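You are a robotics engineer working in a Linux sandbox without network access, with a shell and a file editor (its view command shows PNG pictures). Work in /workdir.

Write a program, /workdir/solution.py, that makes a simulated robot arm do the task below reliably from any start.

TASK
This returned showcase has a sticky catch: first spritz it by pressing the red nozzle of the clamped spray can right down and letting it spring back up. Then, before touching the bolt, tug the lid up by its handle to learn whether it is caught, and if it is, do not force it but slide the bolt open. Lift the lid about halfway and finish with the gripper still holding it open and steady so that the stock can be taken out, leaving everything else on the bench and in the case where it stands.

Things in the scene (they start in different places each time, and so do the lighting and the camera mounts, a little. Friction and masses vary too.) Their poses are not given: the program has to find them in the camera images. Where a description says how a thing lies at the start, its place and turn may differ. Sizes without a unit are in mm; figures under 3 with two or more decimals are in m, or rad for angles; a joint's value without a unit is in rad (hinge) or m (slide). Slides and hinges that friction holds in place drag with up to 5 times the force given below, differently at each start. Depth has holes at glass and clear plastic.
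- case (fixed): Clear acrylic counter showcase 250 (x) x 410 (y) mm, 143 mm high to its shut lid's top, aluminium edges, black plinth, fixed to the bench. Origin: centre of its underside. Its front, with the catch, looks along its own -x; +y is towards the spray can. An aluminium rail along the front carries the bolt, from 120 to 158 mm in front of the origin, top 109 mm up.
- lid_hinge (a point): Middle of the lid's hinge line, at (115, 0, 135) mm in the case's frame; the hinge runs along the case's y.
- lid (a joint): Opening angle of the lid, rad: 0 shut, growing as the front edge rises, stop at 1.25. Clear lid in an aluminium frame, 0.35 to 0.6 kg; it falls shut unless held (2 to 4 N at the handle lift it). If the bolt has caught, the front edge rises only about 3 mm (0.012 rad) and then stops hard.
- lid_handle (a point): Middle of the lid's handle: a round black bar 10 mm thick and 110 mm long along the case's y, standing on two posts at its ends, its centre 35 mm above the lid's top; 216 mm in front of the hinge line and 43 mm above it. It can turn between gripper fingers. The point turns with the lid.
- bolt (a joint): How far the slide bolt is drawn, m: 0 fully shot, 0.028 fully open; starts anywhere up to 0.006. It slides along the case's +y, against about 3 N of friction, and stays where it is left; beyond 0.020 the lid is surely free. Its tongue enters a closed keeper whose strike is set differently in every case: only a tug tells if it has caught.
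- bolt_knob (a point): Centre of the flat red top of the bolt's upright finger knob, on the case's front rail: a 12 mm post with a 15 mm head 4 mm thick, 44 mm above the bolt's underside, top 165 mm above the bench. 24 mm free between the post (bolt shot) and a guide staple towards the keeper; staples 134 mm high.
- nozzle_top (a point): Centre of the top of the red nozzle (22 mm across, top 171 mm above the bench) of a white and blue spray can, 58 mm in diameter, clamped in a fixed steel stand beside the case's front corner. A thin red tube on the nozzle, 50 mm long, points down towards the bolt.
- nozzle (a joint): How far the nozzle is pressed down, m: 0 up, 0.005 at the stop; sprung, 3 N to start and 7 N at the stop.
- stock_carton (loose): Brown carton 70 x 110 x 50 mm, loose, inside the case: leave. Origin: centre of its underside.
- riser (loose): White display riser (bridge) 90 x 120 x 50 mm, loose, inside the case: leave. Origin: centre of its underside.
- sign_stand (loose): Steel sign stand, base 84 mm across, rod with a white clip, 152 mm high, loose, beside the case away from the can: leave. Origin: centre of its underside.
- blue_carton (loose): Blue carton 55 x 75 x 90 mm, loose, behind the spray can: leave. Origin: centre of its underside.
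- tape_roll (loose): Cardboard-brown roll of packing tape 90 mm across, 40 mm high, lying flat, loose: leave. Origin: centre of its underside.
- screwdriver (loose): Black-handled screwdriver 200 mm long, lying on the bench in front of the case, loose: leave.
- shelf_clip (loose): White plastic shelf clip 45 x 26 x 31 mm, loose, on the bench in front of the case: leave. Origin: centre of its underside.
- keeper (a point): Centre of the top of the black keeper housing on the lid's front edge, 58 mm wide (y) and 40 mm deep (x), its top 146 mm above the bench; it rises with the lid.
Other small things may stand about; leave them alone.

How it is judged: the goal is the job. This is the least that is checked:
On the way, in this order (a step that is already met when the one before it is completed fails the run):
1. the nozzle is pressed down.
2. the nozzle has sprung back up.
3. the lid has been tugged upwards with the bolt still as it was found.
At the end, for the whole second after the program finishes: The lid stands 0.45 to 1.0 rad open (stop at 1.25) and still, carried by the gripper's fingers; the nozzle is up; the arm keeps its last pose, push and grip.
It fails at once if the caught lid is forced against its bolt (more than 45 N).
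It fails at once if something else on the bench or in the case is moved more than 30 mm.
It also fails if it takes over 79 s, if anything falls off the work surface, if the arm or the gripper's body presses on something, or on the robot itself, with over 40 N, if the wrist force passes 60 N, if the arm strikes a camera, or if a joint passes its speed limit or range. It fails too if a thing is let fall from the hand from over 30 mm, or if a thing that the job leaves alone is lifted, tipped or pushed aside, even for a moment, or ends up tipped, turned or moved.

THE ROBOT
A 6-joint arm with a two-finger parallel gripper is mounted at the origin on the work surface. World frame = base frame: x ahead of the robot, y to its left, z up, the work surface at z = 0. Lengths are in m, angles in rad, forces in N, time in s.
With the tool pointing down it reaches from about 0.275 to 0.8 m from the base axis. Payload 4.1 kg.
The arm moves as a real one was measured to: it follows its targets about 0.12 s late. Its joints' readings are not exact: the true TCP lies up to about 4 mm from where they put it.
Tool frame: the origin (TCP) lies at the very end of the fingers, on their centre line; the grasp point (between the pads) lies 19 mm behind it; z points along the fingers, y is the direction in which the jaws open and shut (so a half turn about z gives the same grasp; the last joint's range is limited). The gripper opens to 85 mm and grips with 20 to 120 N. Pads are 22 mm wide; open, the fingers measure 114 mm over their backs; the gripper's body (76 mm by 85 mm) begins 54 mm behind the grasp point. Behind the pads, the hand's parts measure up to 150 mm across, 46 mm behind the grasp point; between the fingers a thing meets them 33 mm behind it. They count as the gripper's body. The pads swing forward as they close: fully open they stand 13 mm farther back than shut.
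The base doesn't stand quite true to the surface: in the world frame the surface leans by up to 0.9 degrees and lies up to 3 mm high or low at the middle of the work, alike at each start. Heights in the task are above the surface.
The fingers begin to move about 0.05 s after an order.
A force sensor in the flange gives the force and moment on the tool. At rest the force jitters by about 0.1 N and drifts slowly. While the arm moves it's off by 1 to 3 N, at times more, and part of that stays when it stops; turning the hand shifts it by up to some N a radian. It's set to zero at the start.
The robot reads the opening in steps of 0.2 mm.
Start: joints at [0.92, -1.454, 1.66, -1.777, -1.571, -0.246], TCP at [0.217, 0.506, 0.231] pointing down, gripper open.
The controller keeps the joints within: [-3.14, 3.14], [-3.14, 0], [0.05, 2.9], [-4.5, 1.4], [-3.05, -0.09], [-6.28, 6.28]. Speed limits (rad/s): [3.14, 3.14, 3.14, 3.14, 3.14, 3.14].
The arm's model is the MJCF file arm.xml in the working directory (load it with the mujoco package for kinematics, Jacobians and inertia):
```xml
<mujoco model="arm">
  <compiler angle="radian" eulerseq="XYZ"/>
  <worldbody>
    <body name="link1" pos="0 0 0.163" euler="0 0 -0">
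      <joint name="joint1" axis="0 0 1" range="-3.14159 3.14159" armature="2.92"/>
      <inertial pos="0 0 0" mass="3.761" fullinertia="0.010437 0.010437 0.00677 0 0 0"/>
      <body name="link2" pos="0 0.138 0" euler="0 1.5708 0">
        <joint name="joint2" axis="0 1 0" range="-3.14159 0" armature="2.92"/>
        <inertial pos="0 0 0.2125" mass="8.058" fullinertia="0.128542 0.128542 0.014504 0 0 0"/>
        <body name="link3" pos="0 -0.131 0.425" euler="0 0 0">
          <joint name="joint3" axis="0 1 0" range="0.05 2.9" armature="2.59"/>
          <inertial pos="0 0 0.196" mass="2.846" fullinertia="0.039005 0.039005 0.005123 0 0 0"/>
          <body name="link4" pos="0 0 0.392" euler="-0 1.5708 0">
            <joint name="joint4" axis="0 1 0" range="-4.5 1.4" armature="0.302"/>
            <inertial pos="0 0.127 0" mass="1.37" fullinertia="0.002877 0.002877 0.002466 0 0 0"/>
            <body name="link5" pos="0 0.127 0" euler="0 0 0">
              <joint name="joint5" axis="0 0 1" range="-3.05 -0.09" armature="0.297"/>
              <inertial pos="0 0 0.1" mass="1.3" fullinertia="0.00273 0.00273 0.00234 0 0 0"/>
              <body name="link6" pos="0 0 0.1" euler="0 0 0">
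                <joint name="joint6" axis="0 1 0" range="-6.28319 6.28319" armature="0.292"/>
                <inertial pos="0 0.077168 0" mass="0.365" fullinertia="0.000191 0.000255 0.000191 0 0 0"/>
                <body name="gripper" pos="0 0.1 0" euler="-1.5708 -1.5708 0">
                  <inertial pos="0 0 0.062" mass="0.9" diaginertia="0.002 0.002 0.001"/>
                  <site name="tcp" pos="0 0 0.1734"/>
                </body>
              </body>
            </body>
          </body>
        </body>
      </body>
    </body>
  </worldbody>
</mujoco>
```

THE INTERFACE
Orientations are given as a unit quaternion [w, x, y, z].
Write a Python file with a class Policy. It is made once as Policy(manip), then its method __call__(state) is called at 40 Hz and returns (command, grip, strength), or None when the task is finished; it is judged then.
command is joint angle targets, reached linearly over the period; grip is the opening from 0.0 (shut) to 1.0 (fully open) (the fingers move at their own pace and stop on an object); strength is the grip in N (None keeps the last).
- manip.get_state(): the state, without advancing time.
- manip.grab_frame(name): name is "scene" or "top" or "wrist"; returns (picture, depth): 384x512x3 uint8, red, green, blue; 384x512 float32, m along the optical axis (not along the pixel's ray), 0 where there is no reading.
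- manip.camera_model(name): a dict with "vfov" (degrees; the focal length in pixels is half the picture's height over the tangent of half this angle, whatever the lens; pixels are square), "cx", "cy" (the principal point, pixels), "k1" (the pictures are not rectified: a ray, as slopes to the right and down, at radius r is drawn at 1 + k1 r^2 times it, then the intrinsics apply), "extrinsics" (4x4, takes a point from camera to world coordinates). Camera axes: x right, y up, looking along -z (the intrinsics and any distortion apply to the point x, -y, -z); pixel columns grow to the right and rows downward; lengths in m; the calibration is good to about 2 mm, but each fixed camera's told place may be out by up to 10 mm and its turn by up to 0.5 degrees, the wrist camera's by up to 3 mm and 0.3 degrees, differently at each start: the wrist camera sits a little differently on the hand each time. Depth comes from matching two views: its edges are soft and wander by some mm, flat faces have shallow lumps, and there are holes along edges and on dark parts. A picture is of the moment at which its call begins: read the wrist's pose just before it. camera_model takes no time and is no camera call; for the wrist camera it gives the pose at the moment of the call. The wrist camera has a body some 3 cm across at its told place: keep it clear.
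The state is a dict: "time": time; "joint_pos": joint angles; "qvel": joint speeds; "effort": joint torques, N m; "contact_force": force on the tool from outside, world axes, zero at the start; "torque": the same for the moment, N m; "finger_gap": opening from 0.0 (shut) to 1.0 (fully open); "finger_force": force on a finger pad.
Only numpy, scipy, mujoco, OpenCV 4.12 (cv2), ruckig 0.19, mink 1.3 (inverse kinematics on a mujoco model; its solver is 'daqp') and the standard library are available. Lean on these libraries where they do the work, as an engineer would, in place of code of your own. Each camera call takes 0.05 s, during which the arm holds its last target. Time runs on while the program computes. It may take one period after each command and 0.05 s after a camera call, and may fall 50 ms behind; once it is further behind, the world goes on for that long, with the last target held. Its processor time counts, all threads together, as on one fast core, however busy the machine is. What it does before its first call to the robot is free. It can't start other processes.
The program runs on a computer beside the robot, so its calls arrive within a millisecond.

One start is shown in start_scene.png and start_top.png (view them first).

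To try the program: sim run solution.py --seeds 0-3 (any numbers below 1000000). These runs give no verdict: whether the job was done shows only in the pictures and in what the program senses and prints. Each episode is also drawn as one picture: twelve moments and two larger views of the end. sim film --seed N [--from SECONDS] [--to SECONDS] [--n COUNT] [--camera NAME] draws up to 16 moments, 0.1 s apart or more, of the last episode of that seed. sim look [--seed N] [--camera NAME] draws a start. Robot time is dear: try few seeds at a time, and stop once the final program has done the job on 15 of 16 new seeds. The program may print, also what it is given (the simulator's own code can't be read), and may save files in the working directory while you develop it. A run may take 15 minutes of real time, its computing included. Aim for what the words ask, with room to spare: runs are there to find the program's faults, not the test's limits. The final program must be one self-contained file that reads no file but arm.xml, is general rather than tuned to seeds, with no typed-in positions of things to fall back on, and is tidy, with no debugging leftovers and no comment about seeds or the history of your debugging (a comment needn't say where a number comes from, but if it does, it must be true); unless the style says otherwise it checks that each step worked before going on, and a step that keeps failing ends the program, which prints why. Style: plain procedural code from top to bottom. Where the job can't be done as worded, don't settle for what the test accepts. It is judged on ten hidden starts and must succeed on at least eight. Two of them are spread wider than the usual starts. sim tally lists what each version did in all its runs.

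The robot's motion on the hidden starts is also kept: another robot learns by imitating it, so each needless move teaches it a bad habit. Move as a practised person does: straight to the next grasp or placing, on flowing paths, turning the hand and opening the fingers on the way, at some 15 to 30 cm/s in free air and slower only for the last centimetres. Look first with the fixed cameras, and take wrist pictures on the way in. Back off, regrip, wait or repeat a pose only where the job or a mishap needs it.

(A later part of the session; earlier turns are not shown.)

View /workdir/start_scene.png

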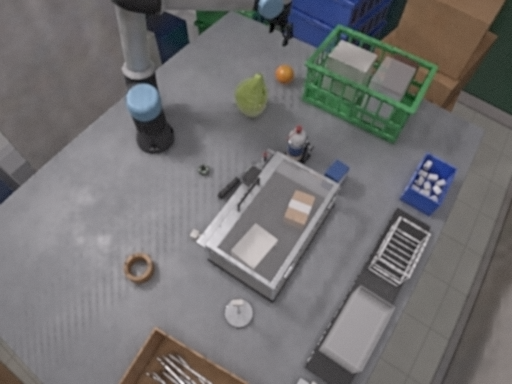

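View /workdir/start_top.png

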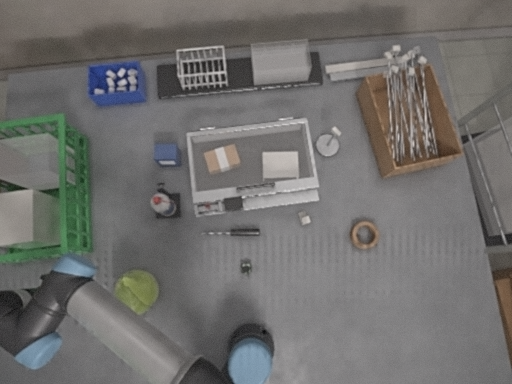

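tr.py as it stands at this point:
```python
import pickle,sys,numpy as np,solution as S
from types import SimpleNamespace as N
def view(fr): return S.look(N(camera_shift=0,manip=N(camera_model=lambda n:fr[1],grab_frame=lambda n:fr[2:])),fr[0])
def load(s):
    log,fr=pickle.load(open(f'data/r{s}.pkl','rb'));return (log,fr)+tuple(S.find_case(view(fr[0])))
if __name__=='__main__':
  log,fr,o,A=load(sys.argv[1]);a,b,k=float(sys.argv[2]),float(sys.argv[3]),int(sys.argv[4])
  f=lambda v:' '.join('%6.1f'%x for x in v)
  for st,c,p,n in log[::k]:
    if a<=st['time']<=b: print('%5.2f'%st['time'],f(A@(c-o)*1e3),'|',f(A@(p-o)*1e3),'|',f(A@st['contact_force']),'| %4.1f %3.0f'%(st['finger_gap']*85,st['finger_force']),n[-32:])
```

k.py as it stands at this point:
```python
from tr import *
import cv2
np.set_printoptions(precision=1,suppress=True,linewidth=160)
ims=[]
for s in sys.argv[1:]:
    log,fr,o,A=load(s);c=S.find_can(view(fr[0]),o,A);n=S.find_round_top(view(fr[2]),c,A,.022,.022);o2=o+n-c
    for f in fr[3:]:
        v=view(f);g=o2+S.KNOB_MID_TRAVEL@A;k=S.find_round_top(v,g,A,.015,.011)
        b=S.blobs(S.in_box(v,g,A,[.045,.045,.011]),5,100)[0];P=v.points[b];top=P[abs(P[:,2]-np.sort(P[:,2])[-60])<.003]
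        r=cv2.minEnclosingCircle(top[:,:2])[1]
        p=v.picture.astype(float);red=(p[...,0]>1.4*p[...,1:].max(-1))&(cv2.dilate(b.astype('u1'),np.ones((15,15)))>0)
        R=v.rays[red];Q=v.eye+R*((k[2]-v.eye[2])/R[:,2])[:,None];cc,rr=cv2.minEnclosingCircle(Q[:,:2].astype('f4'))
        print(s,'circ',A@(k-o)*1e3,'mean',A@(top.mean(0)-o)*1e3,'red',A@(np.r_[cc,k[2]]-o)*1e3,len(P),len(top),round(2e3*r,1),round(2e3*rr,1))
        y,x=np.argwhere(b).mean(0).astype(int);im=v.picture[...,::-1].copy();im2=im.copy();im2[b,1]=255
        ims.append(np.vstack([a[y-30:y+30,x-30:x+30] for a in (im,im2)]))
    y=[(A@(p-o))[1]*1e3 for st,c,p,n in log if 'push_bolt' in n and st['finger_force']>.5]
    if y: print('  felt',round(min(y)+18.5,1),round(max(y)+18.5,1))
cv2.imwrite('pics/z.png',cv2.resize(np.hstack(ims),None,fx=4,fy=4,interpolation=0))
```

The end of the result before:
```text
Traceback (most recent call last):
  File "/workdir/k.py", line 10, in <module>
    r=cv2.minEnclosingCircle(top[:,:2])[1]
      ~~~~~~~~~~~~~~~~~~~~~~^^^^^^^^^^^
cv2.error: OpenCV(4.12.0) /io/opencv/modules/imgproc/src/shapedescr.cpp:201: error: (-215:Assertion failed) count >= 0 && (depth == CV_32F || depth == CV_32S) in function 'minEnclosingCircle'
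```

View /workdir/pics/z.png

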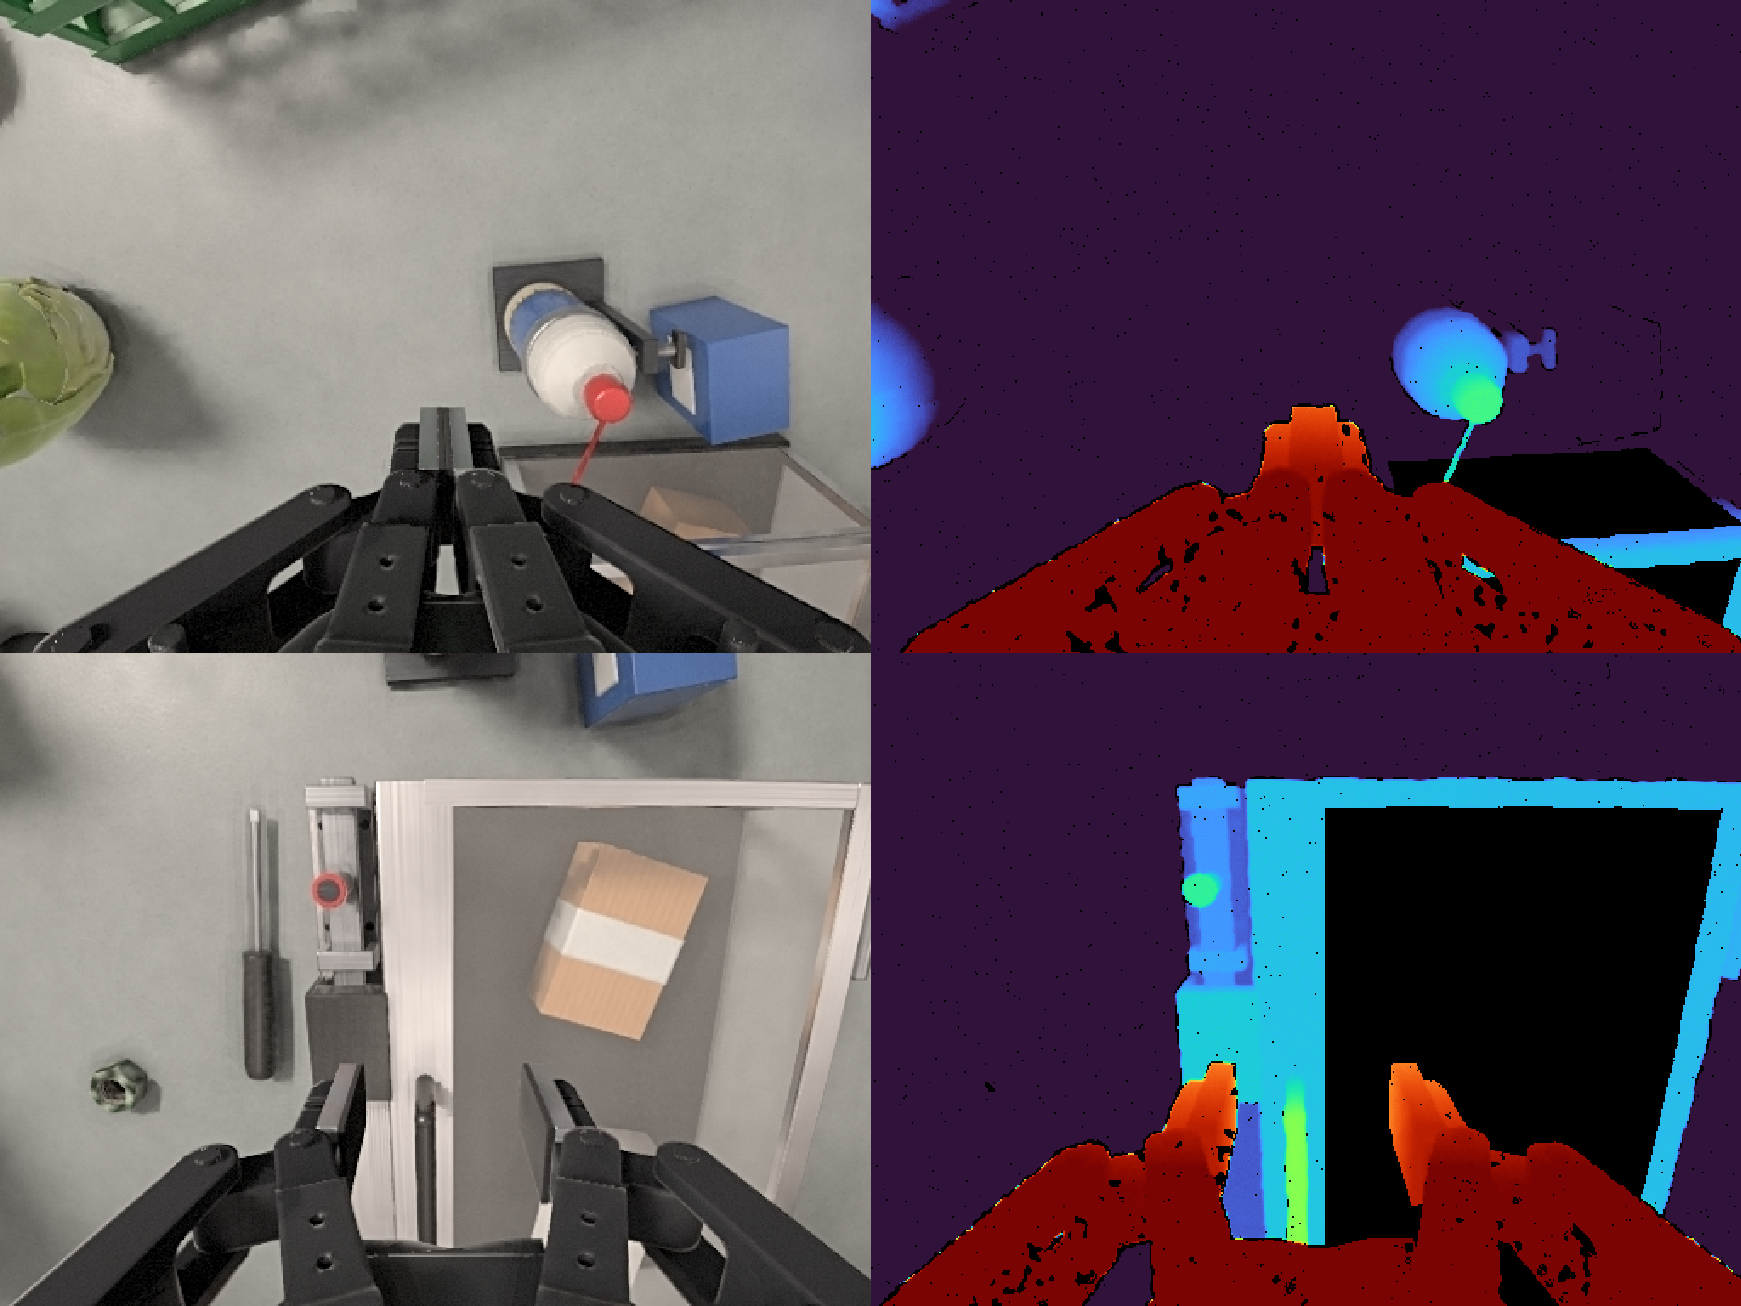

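```bash
cd /workdir; sed -i 's/Circle(top\[:,:2\])/Circle(top[:,:2].copy())/' k.py; python k.py 0 1 2; python tr.py 1 0 6.2 4
```

View /workdir/pics/z.png

```text
0 circ [-145.2  148.5  160.1] mean [-145.   148.9  160. ] red [-144.6  148.6  160.1] 322 276 13.8 15.4
0 circ [-145.5  173.1  159.7] mean [-145.6  173.9  159.7] red [-144.2  173.7  159.7] 429 377 13.2 19.2
  felt 152.2 177.9
1 circ [-131.4  135.9  167.5] mean [-131.1  138.2  167.4] red [-131.2  138.   167.5] 321 276 11.6 15.2
1 circ [-131.9  166.   167.1] mean [-131.9  166.2  167.2] red [-131.7  166.2  167.1] 456 405 13.9 15.1
  felt 141.1 169.0
2 circ [-143.9  144.1  155.6] mean [-143.4  144.4  155.7] red [-143.7  143.2  155.6] 298 259 13.9 14.9
2 circ [-144.3  168.9  155.4] mean [-144.1  169.6  155.4] red [-142.4  168.2  155.4] 456 405 13.7 18.5
  felt 148.7 173.8
 0.00 -549.6  393.7  232.6 | -549.6  393.7  232.6 |    0.0    0.0    0.0 | 85.1   0 tz:290/sight_nozzle:259/move:121
 0.20 -547.8  393.3  232.6 | -549.6  393.7  232.6 |   -0.1   -0.1   -0.3 | 79.5   0 tz:290/sight_nozzle:259/move:121
 0.30 -539.5  391.7  232.9 | -548.2  393.4  232.6 |   -1.0    0.5    0.1 | 66.0   0 tz:290/sight_nozzle:259/move:121
 0.40 -523.2  388.4  233.4 | -542.0  392.2  232.8 |   -1.0    0.5    0.7 | 51.4   0 tz:290/sight_nozzle:259/move:121
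 0.50 -499.5  383.6  234.1 | -528.4  389.5  233.2 |   -1.7    1.3    0.8 | 36.0   0 tz:290/sight_nozzle:259/move:121
 0.60 -472.3  378.1  234.9 | -507.5  385.4  233.9 |   -1.0    0.9   -0.2 | 20.0   0 tz:290/sight_nozzle:259/move:121
 0.70 -444.8  372.6  235.8 | -481.8  380.3  234.7 |   -0.2    0.5   -1.4 |  4.6   0 tz:290/sight_nozzle:259/move:121
 0.80 -417.4  367.1  236.6 | -454.6  374.9  235.5 |   -0.4   -0.3    0.1 |  0.0   0 tz:290/sight_nozzle:259/move:121
 0.90 -390.0  361.5  237.4 | -427.2  369.4  236.3 |   -0.5    0.8    0.1 |  0.0   0 tz:290/sight_nozzle:259/move:121
 1.00 -362.5  356.0  238.3 | -399.8  363.9  237.1 |   -0.2   -0.2    1.3 |  0.0   0 tz:290/sight_nozzle:259/move:121
 1.10 -335.1  350.5  239.1 | -372.4  358.3  238.0 |   -1.4    0.0   -0.2 |  0.0   0 tz:290/sight_nozzle:259/move:121
 1.20 -307.6  345.0  239.9 | -345.0  352.8  238.8 |   -0.4    0.5   -0.5 |  0.0   0 tz:290/sight_nozzle:259/move:121
 1.30 -280.2  339.4  240.8 | -317.6  347.3  239.7 |   -0.7    0.3    1.6 |  0.0   0 tz:290/sight_nozzle:259/move:121
 1.40 -252.8  333.9  241.6 | -290.1  341.8  240.5 |    0.4    1.0   -0.4 |  0.0   0 tz:290/sight_nozzle:259/move:121
 1.50 -225.3  328.4  242.4 | -262.7  336.2  241.4 |   -0.3    0.3   -0.5 |  0.0   0 tz:290/sight_nozzle:259/move:121
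 1.60 -197.9  322.9  243.3 | -235.2  330.7  242.2 |   -1.5    1.7   -1.2 |  0.0   0 tz:290/sight_nozzle:259/move:121
 1.75 -170.6  317.4  244.0 | -195.9  322.7  243.3 |    2.2    0.1   -0.4 |  0.0   0 tz:291/press_nozzle:270/move:121
 1.85 -146.6  313.5  242.1 | -177.5  319.0  243.8 |   -0.6    1.5    2.3 |  0.0   0 tz:291/press_nozzle:270/move:121
 1.95 -129.6  310.7  233.8 | -155.0  315.2  242.8 |    1.1    1.5    0.1 |  0.0   0 tz:291/press_nozzle:270/move:121
 2.05 -118.8  306.3  219.4 | -136.0  311.9  236.5 |    0.6    1.0    1.3 |  0.0   0 tz:291/press_nozzle:270/move:121
 2.15 -110.3  301.0  203.3 | -123.0  307.8  224.1 |    0.2    2.1    0.3 |  0.0   0 tz:291/press_nozzle:270/move:121
 2.25 -102.0  295.9  190.5 | -113.4  302.9  208.9 |    1.2    1.7   -0.3 |  0.0   0 tz:291/press_nozzle:270/move:121
 2.35  -97.0  293.2  184.2 | -105.1  297.8  195.3 |    0.4    1.0   -0.0 |  0.0   0 tz:291/press_nozzle:270/move:121
 2.45  -96.5  292.9  181.8 |  -99.1  294.2  186.8 |    0.8    0.1   -0.2 |  0.0   0 tz:291/press_nozzle:270/move:121
 2.55  -96.4  292.9  179.8 |  -97.0  293.1  182.8 |    0.2    0.8    0.0 |  0.0   0 tz:291/press_nozzle:272/push:128
 2.65  -96.4  292.9  177.8 |  -96.5  292.9  180.5 |    0.0    1.0    0.8 |  0.0   0 tz:291/press_nozzle:272/push:128
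 2.75  -96.4  292.9  175.8 |  -96.4  292.9  178.5 |    0.4    0.6    0.5 |  0.0   0 tz:291/press_nozzle:272/push:128
 2.85  -96.4  292.9  173.8 |  -96.4  292.9  176.5 |    0.5    0.8    0.7 |  0.0   0 tz:291/press_nozzle:272/push:128
 2.95  -96.4  292.9  171.8 |  -96.4  292.9  174.5 |   -0.3    0.4    0.4 |  0.0   0 tz:291/press_nozzle:272/push:128
 3.05  -96.4  292.9  170.4 |  -96.4  292.9  172.6 |   -0.9   -0.5    3.9 |  0.0   2 tz:291/press_nozzle:273/push:128
 3.15  -96.4  292.9  169.7 |  -96.4  292.9  171.2 |   -1.3   -0.3    5.0 |  0.0   2 tz:291/press_nozzle:273/push:128
 3.25  -96.4  292.9  169.0 |  -96.3  292.9  170.5 |   -1.4   -0.5    5.2 |  0.0   3 tz:291/press_nozzle:273/push:128
 3.35  -96.4  292.9  168.3 |  -96.3  292.9  169.8 |   -2.3   -1.8    6.3 |  0.0   3 tz:291/press_nozzle:273/push:128
 3.45  -96.4  292.9  167.6 |  -96.3  292.9  169.1 |   -2.9   -1.0    6.9 |  0.0   3 tz:291/press_nozzle:273/push:128
 3.55  -96.4  292.9  166.9 |  -96.3  292.9  168.5 |   -2.4   -0.8    7.0 |  0.0   3 tz:291/press_nozzle:273/push:128
 3.65  -96.4  292.9  167.3 |  -96.3  292.9  168.1 |   -5.1   -3.1   13.4 |  0.0   7 :417/spritz:291/press_nozzle:277
 3.75  -96.4  292.9  168.8 |  -96.3  292.9  168.2 |   -2.9   -1.7    7.7 |  0.0   4 :417/spritz:291/press_nozzle:277
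 3.85  -96.4  292.9  170.3 |  -96.4  292.9  169.0 |   -2.5   -0.9    6.0 |  0.0   3 :417/spritz:291/press_nozzle:277
 3.95  -96.4  292.9  171.8 |  -96.4  292.9  170.3 |   -2.2   -1.3    4.9 |  0.0   3 :417/spritz:291/press_nozzle:277
 4.05  -96.4  292.9  173.3 |  -96.4  292.9  171.7 |   -2.1   -0.5    3.8 |  0.0   2 :417/spritz:291/press_nozzle:277
 4.15  -96.4  292.9  174.8 |  -96.4  292.9  173.1 |   -0.9   -0.3    2.7 |  0.0   1 :417/spritz:291/press_nozzle:277
 4.25  -96.4  292.9  176.3 |  -96.4  292.9  174.4 |    0.2    0.3   -0.7 |  0.0   0 :417/spritz:291/press_nozzle:277
 4.35  -96.4  292.9  177.8 |  -96.4  292.9  175.8 |   -0.4    0.8   -0.2 |  0.0   0 :417/spritz:291/press_nozzle:277
 4.45  -96.4  292.9  180.2 |  -96.4  292.9  177.3 |    0.0    0.1   -0.5 |  0.0   0 job:417/spritz:292/move:121
 4.55  -96.5  292.9  187.3 |  -96.5  292.9  179.4 |    0.6    1.1   -0.7 |  0.0   0 job:417/spritz:292/move:121
 4.65  -96.6  292.8  200.4 |  -96.6  292.9  184.9 |    1.1    0.1   -0.9 |  0.0   0 ght_handle_and_knob:302/move:121
 4.75  -98.4  289.5  215.2 |  -96.7  292.8  195.9 |    0.8    1.3   -0.1 |  9.5   0 ght_handle_and_knob:302/move:121
 4.85 -101.3  278.9  226.7 |  -97.8  290.4  209.9 |    1.2    1.7    0.1 | 24.5   0 ght_handle_and_knob:302/move:121
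 4.95 -102.4  261.6  231.6 | -100.3  282.2  222.2 |   -0.1    0.7    0.0 | 38.9   0 ght_handle_and_knob:302/move:121
 5.05 -101.3  237.9  232.4 | -101.7  267.3  229.6 |   -1.0    1.3    0.4 | 40.1   0 ght_handle_and_knob:302/move:121
 5.15  -99.1  210.9  232.5 | -101.3  245.9  231.9 |    0.2    1.1    0.8 | 40.1   0 ght_handle_and_knob:302/move:121
 5.25  -96.8  183.7  232.7 |  -99.5  220.3  232.5 |   -0.2    1.8   -1.7 | 40.1   0 ght_handle_and_knob:302/move:121
 5.35  -94.5  156.5  232.9 |  -97.3  193.4  232.7 |    0.4   -0.4    0.1 | 40.1   0 ght_handle_and_knob:302/move:121
 5.45  -92.2  129.3  233.1 |  -95.0  166.2  233.0 |    0.6    1.1   -0.6 | 40.1   0 ght_handle_and_knob:302/move:121
 5.55  -89.9  102.1  233.3 |  -92.7  139.1  233.1 |    1.2    1.1    0.7 | 40.1   0 ght_handle_and_knob:302/move:121
 5.65  -87.6   74.9  233.4 |  -90.4  111.9  233.3 |    1.0    1.6   -1.3 | 40.1   0 ght_handle_and_knob:302/move:121
 5.80  -85.2   47.9  233.5 |  -87.1   73.0  233.5 |    0.8   -1.6   -0.4 | 40.1   0 job:423/grip_handle:330/move:121
 5.90  -83.1   23.6  231.0 |  -85.6   54.7  233.5 |   -0.9    2.2   -0.1 | 30.5   0 job:423/grip_handle:330/move:121
 6.00  -82.9    5.4  224.1 |  -83.5   32.1  231.8 |   -0.3   -1.0    1.1 | 25.9   0 job:423/grip_handle:330/move:121
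 6.10  -85.0   -6.2  216.4 |  -82.8   12.3  226.4 |   -0.1    0.6    0.5 | 25.9   0 job:423/grip_handle:330/move:121
 6.20  -89.0  -11.3  208.6 |  -84.3   -1.5  219.1 |   -0.3    0.9    0.8 | 25.9   0 job:423/grip_handle:330/move:121
```

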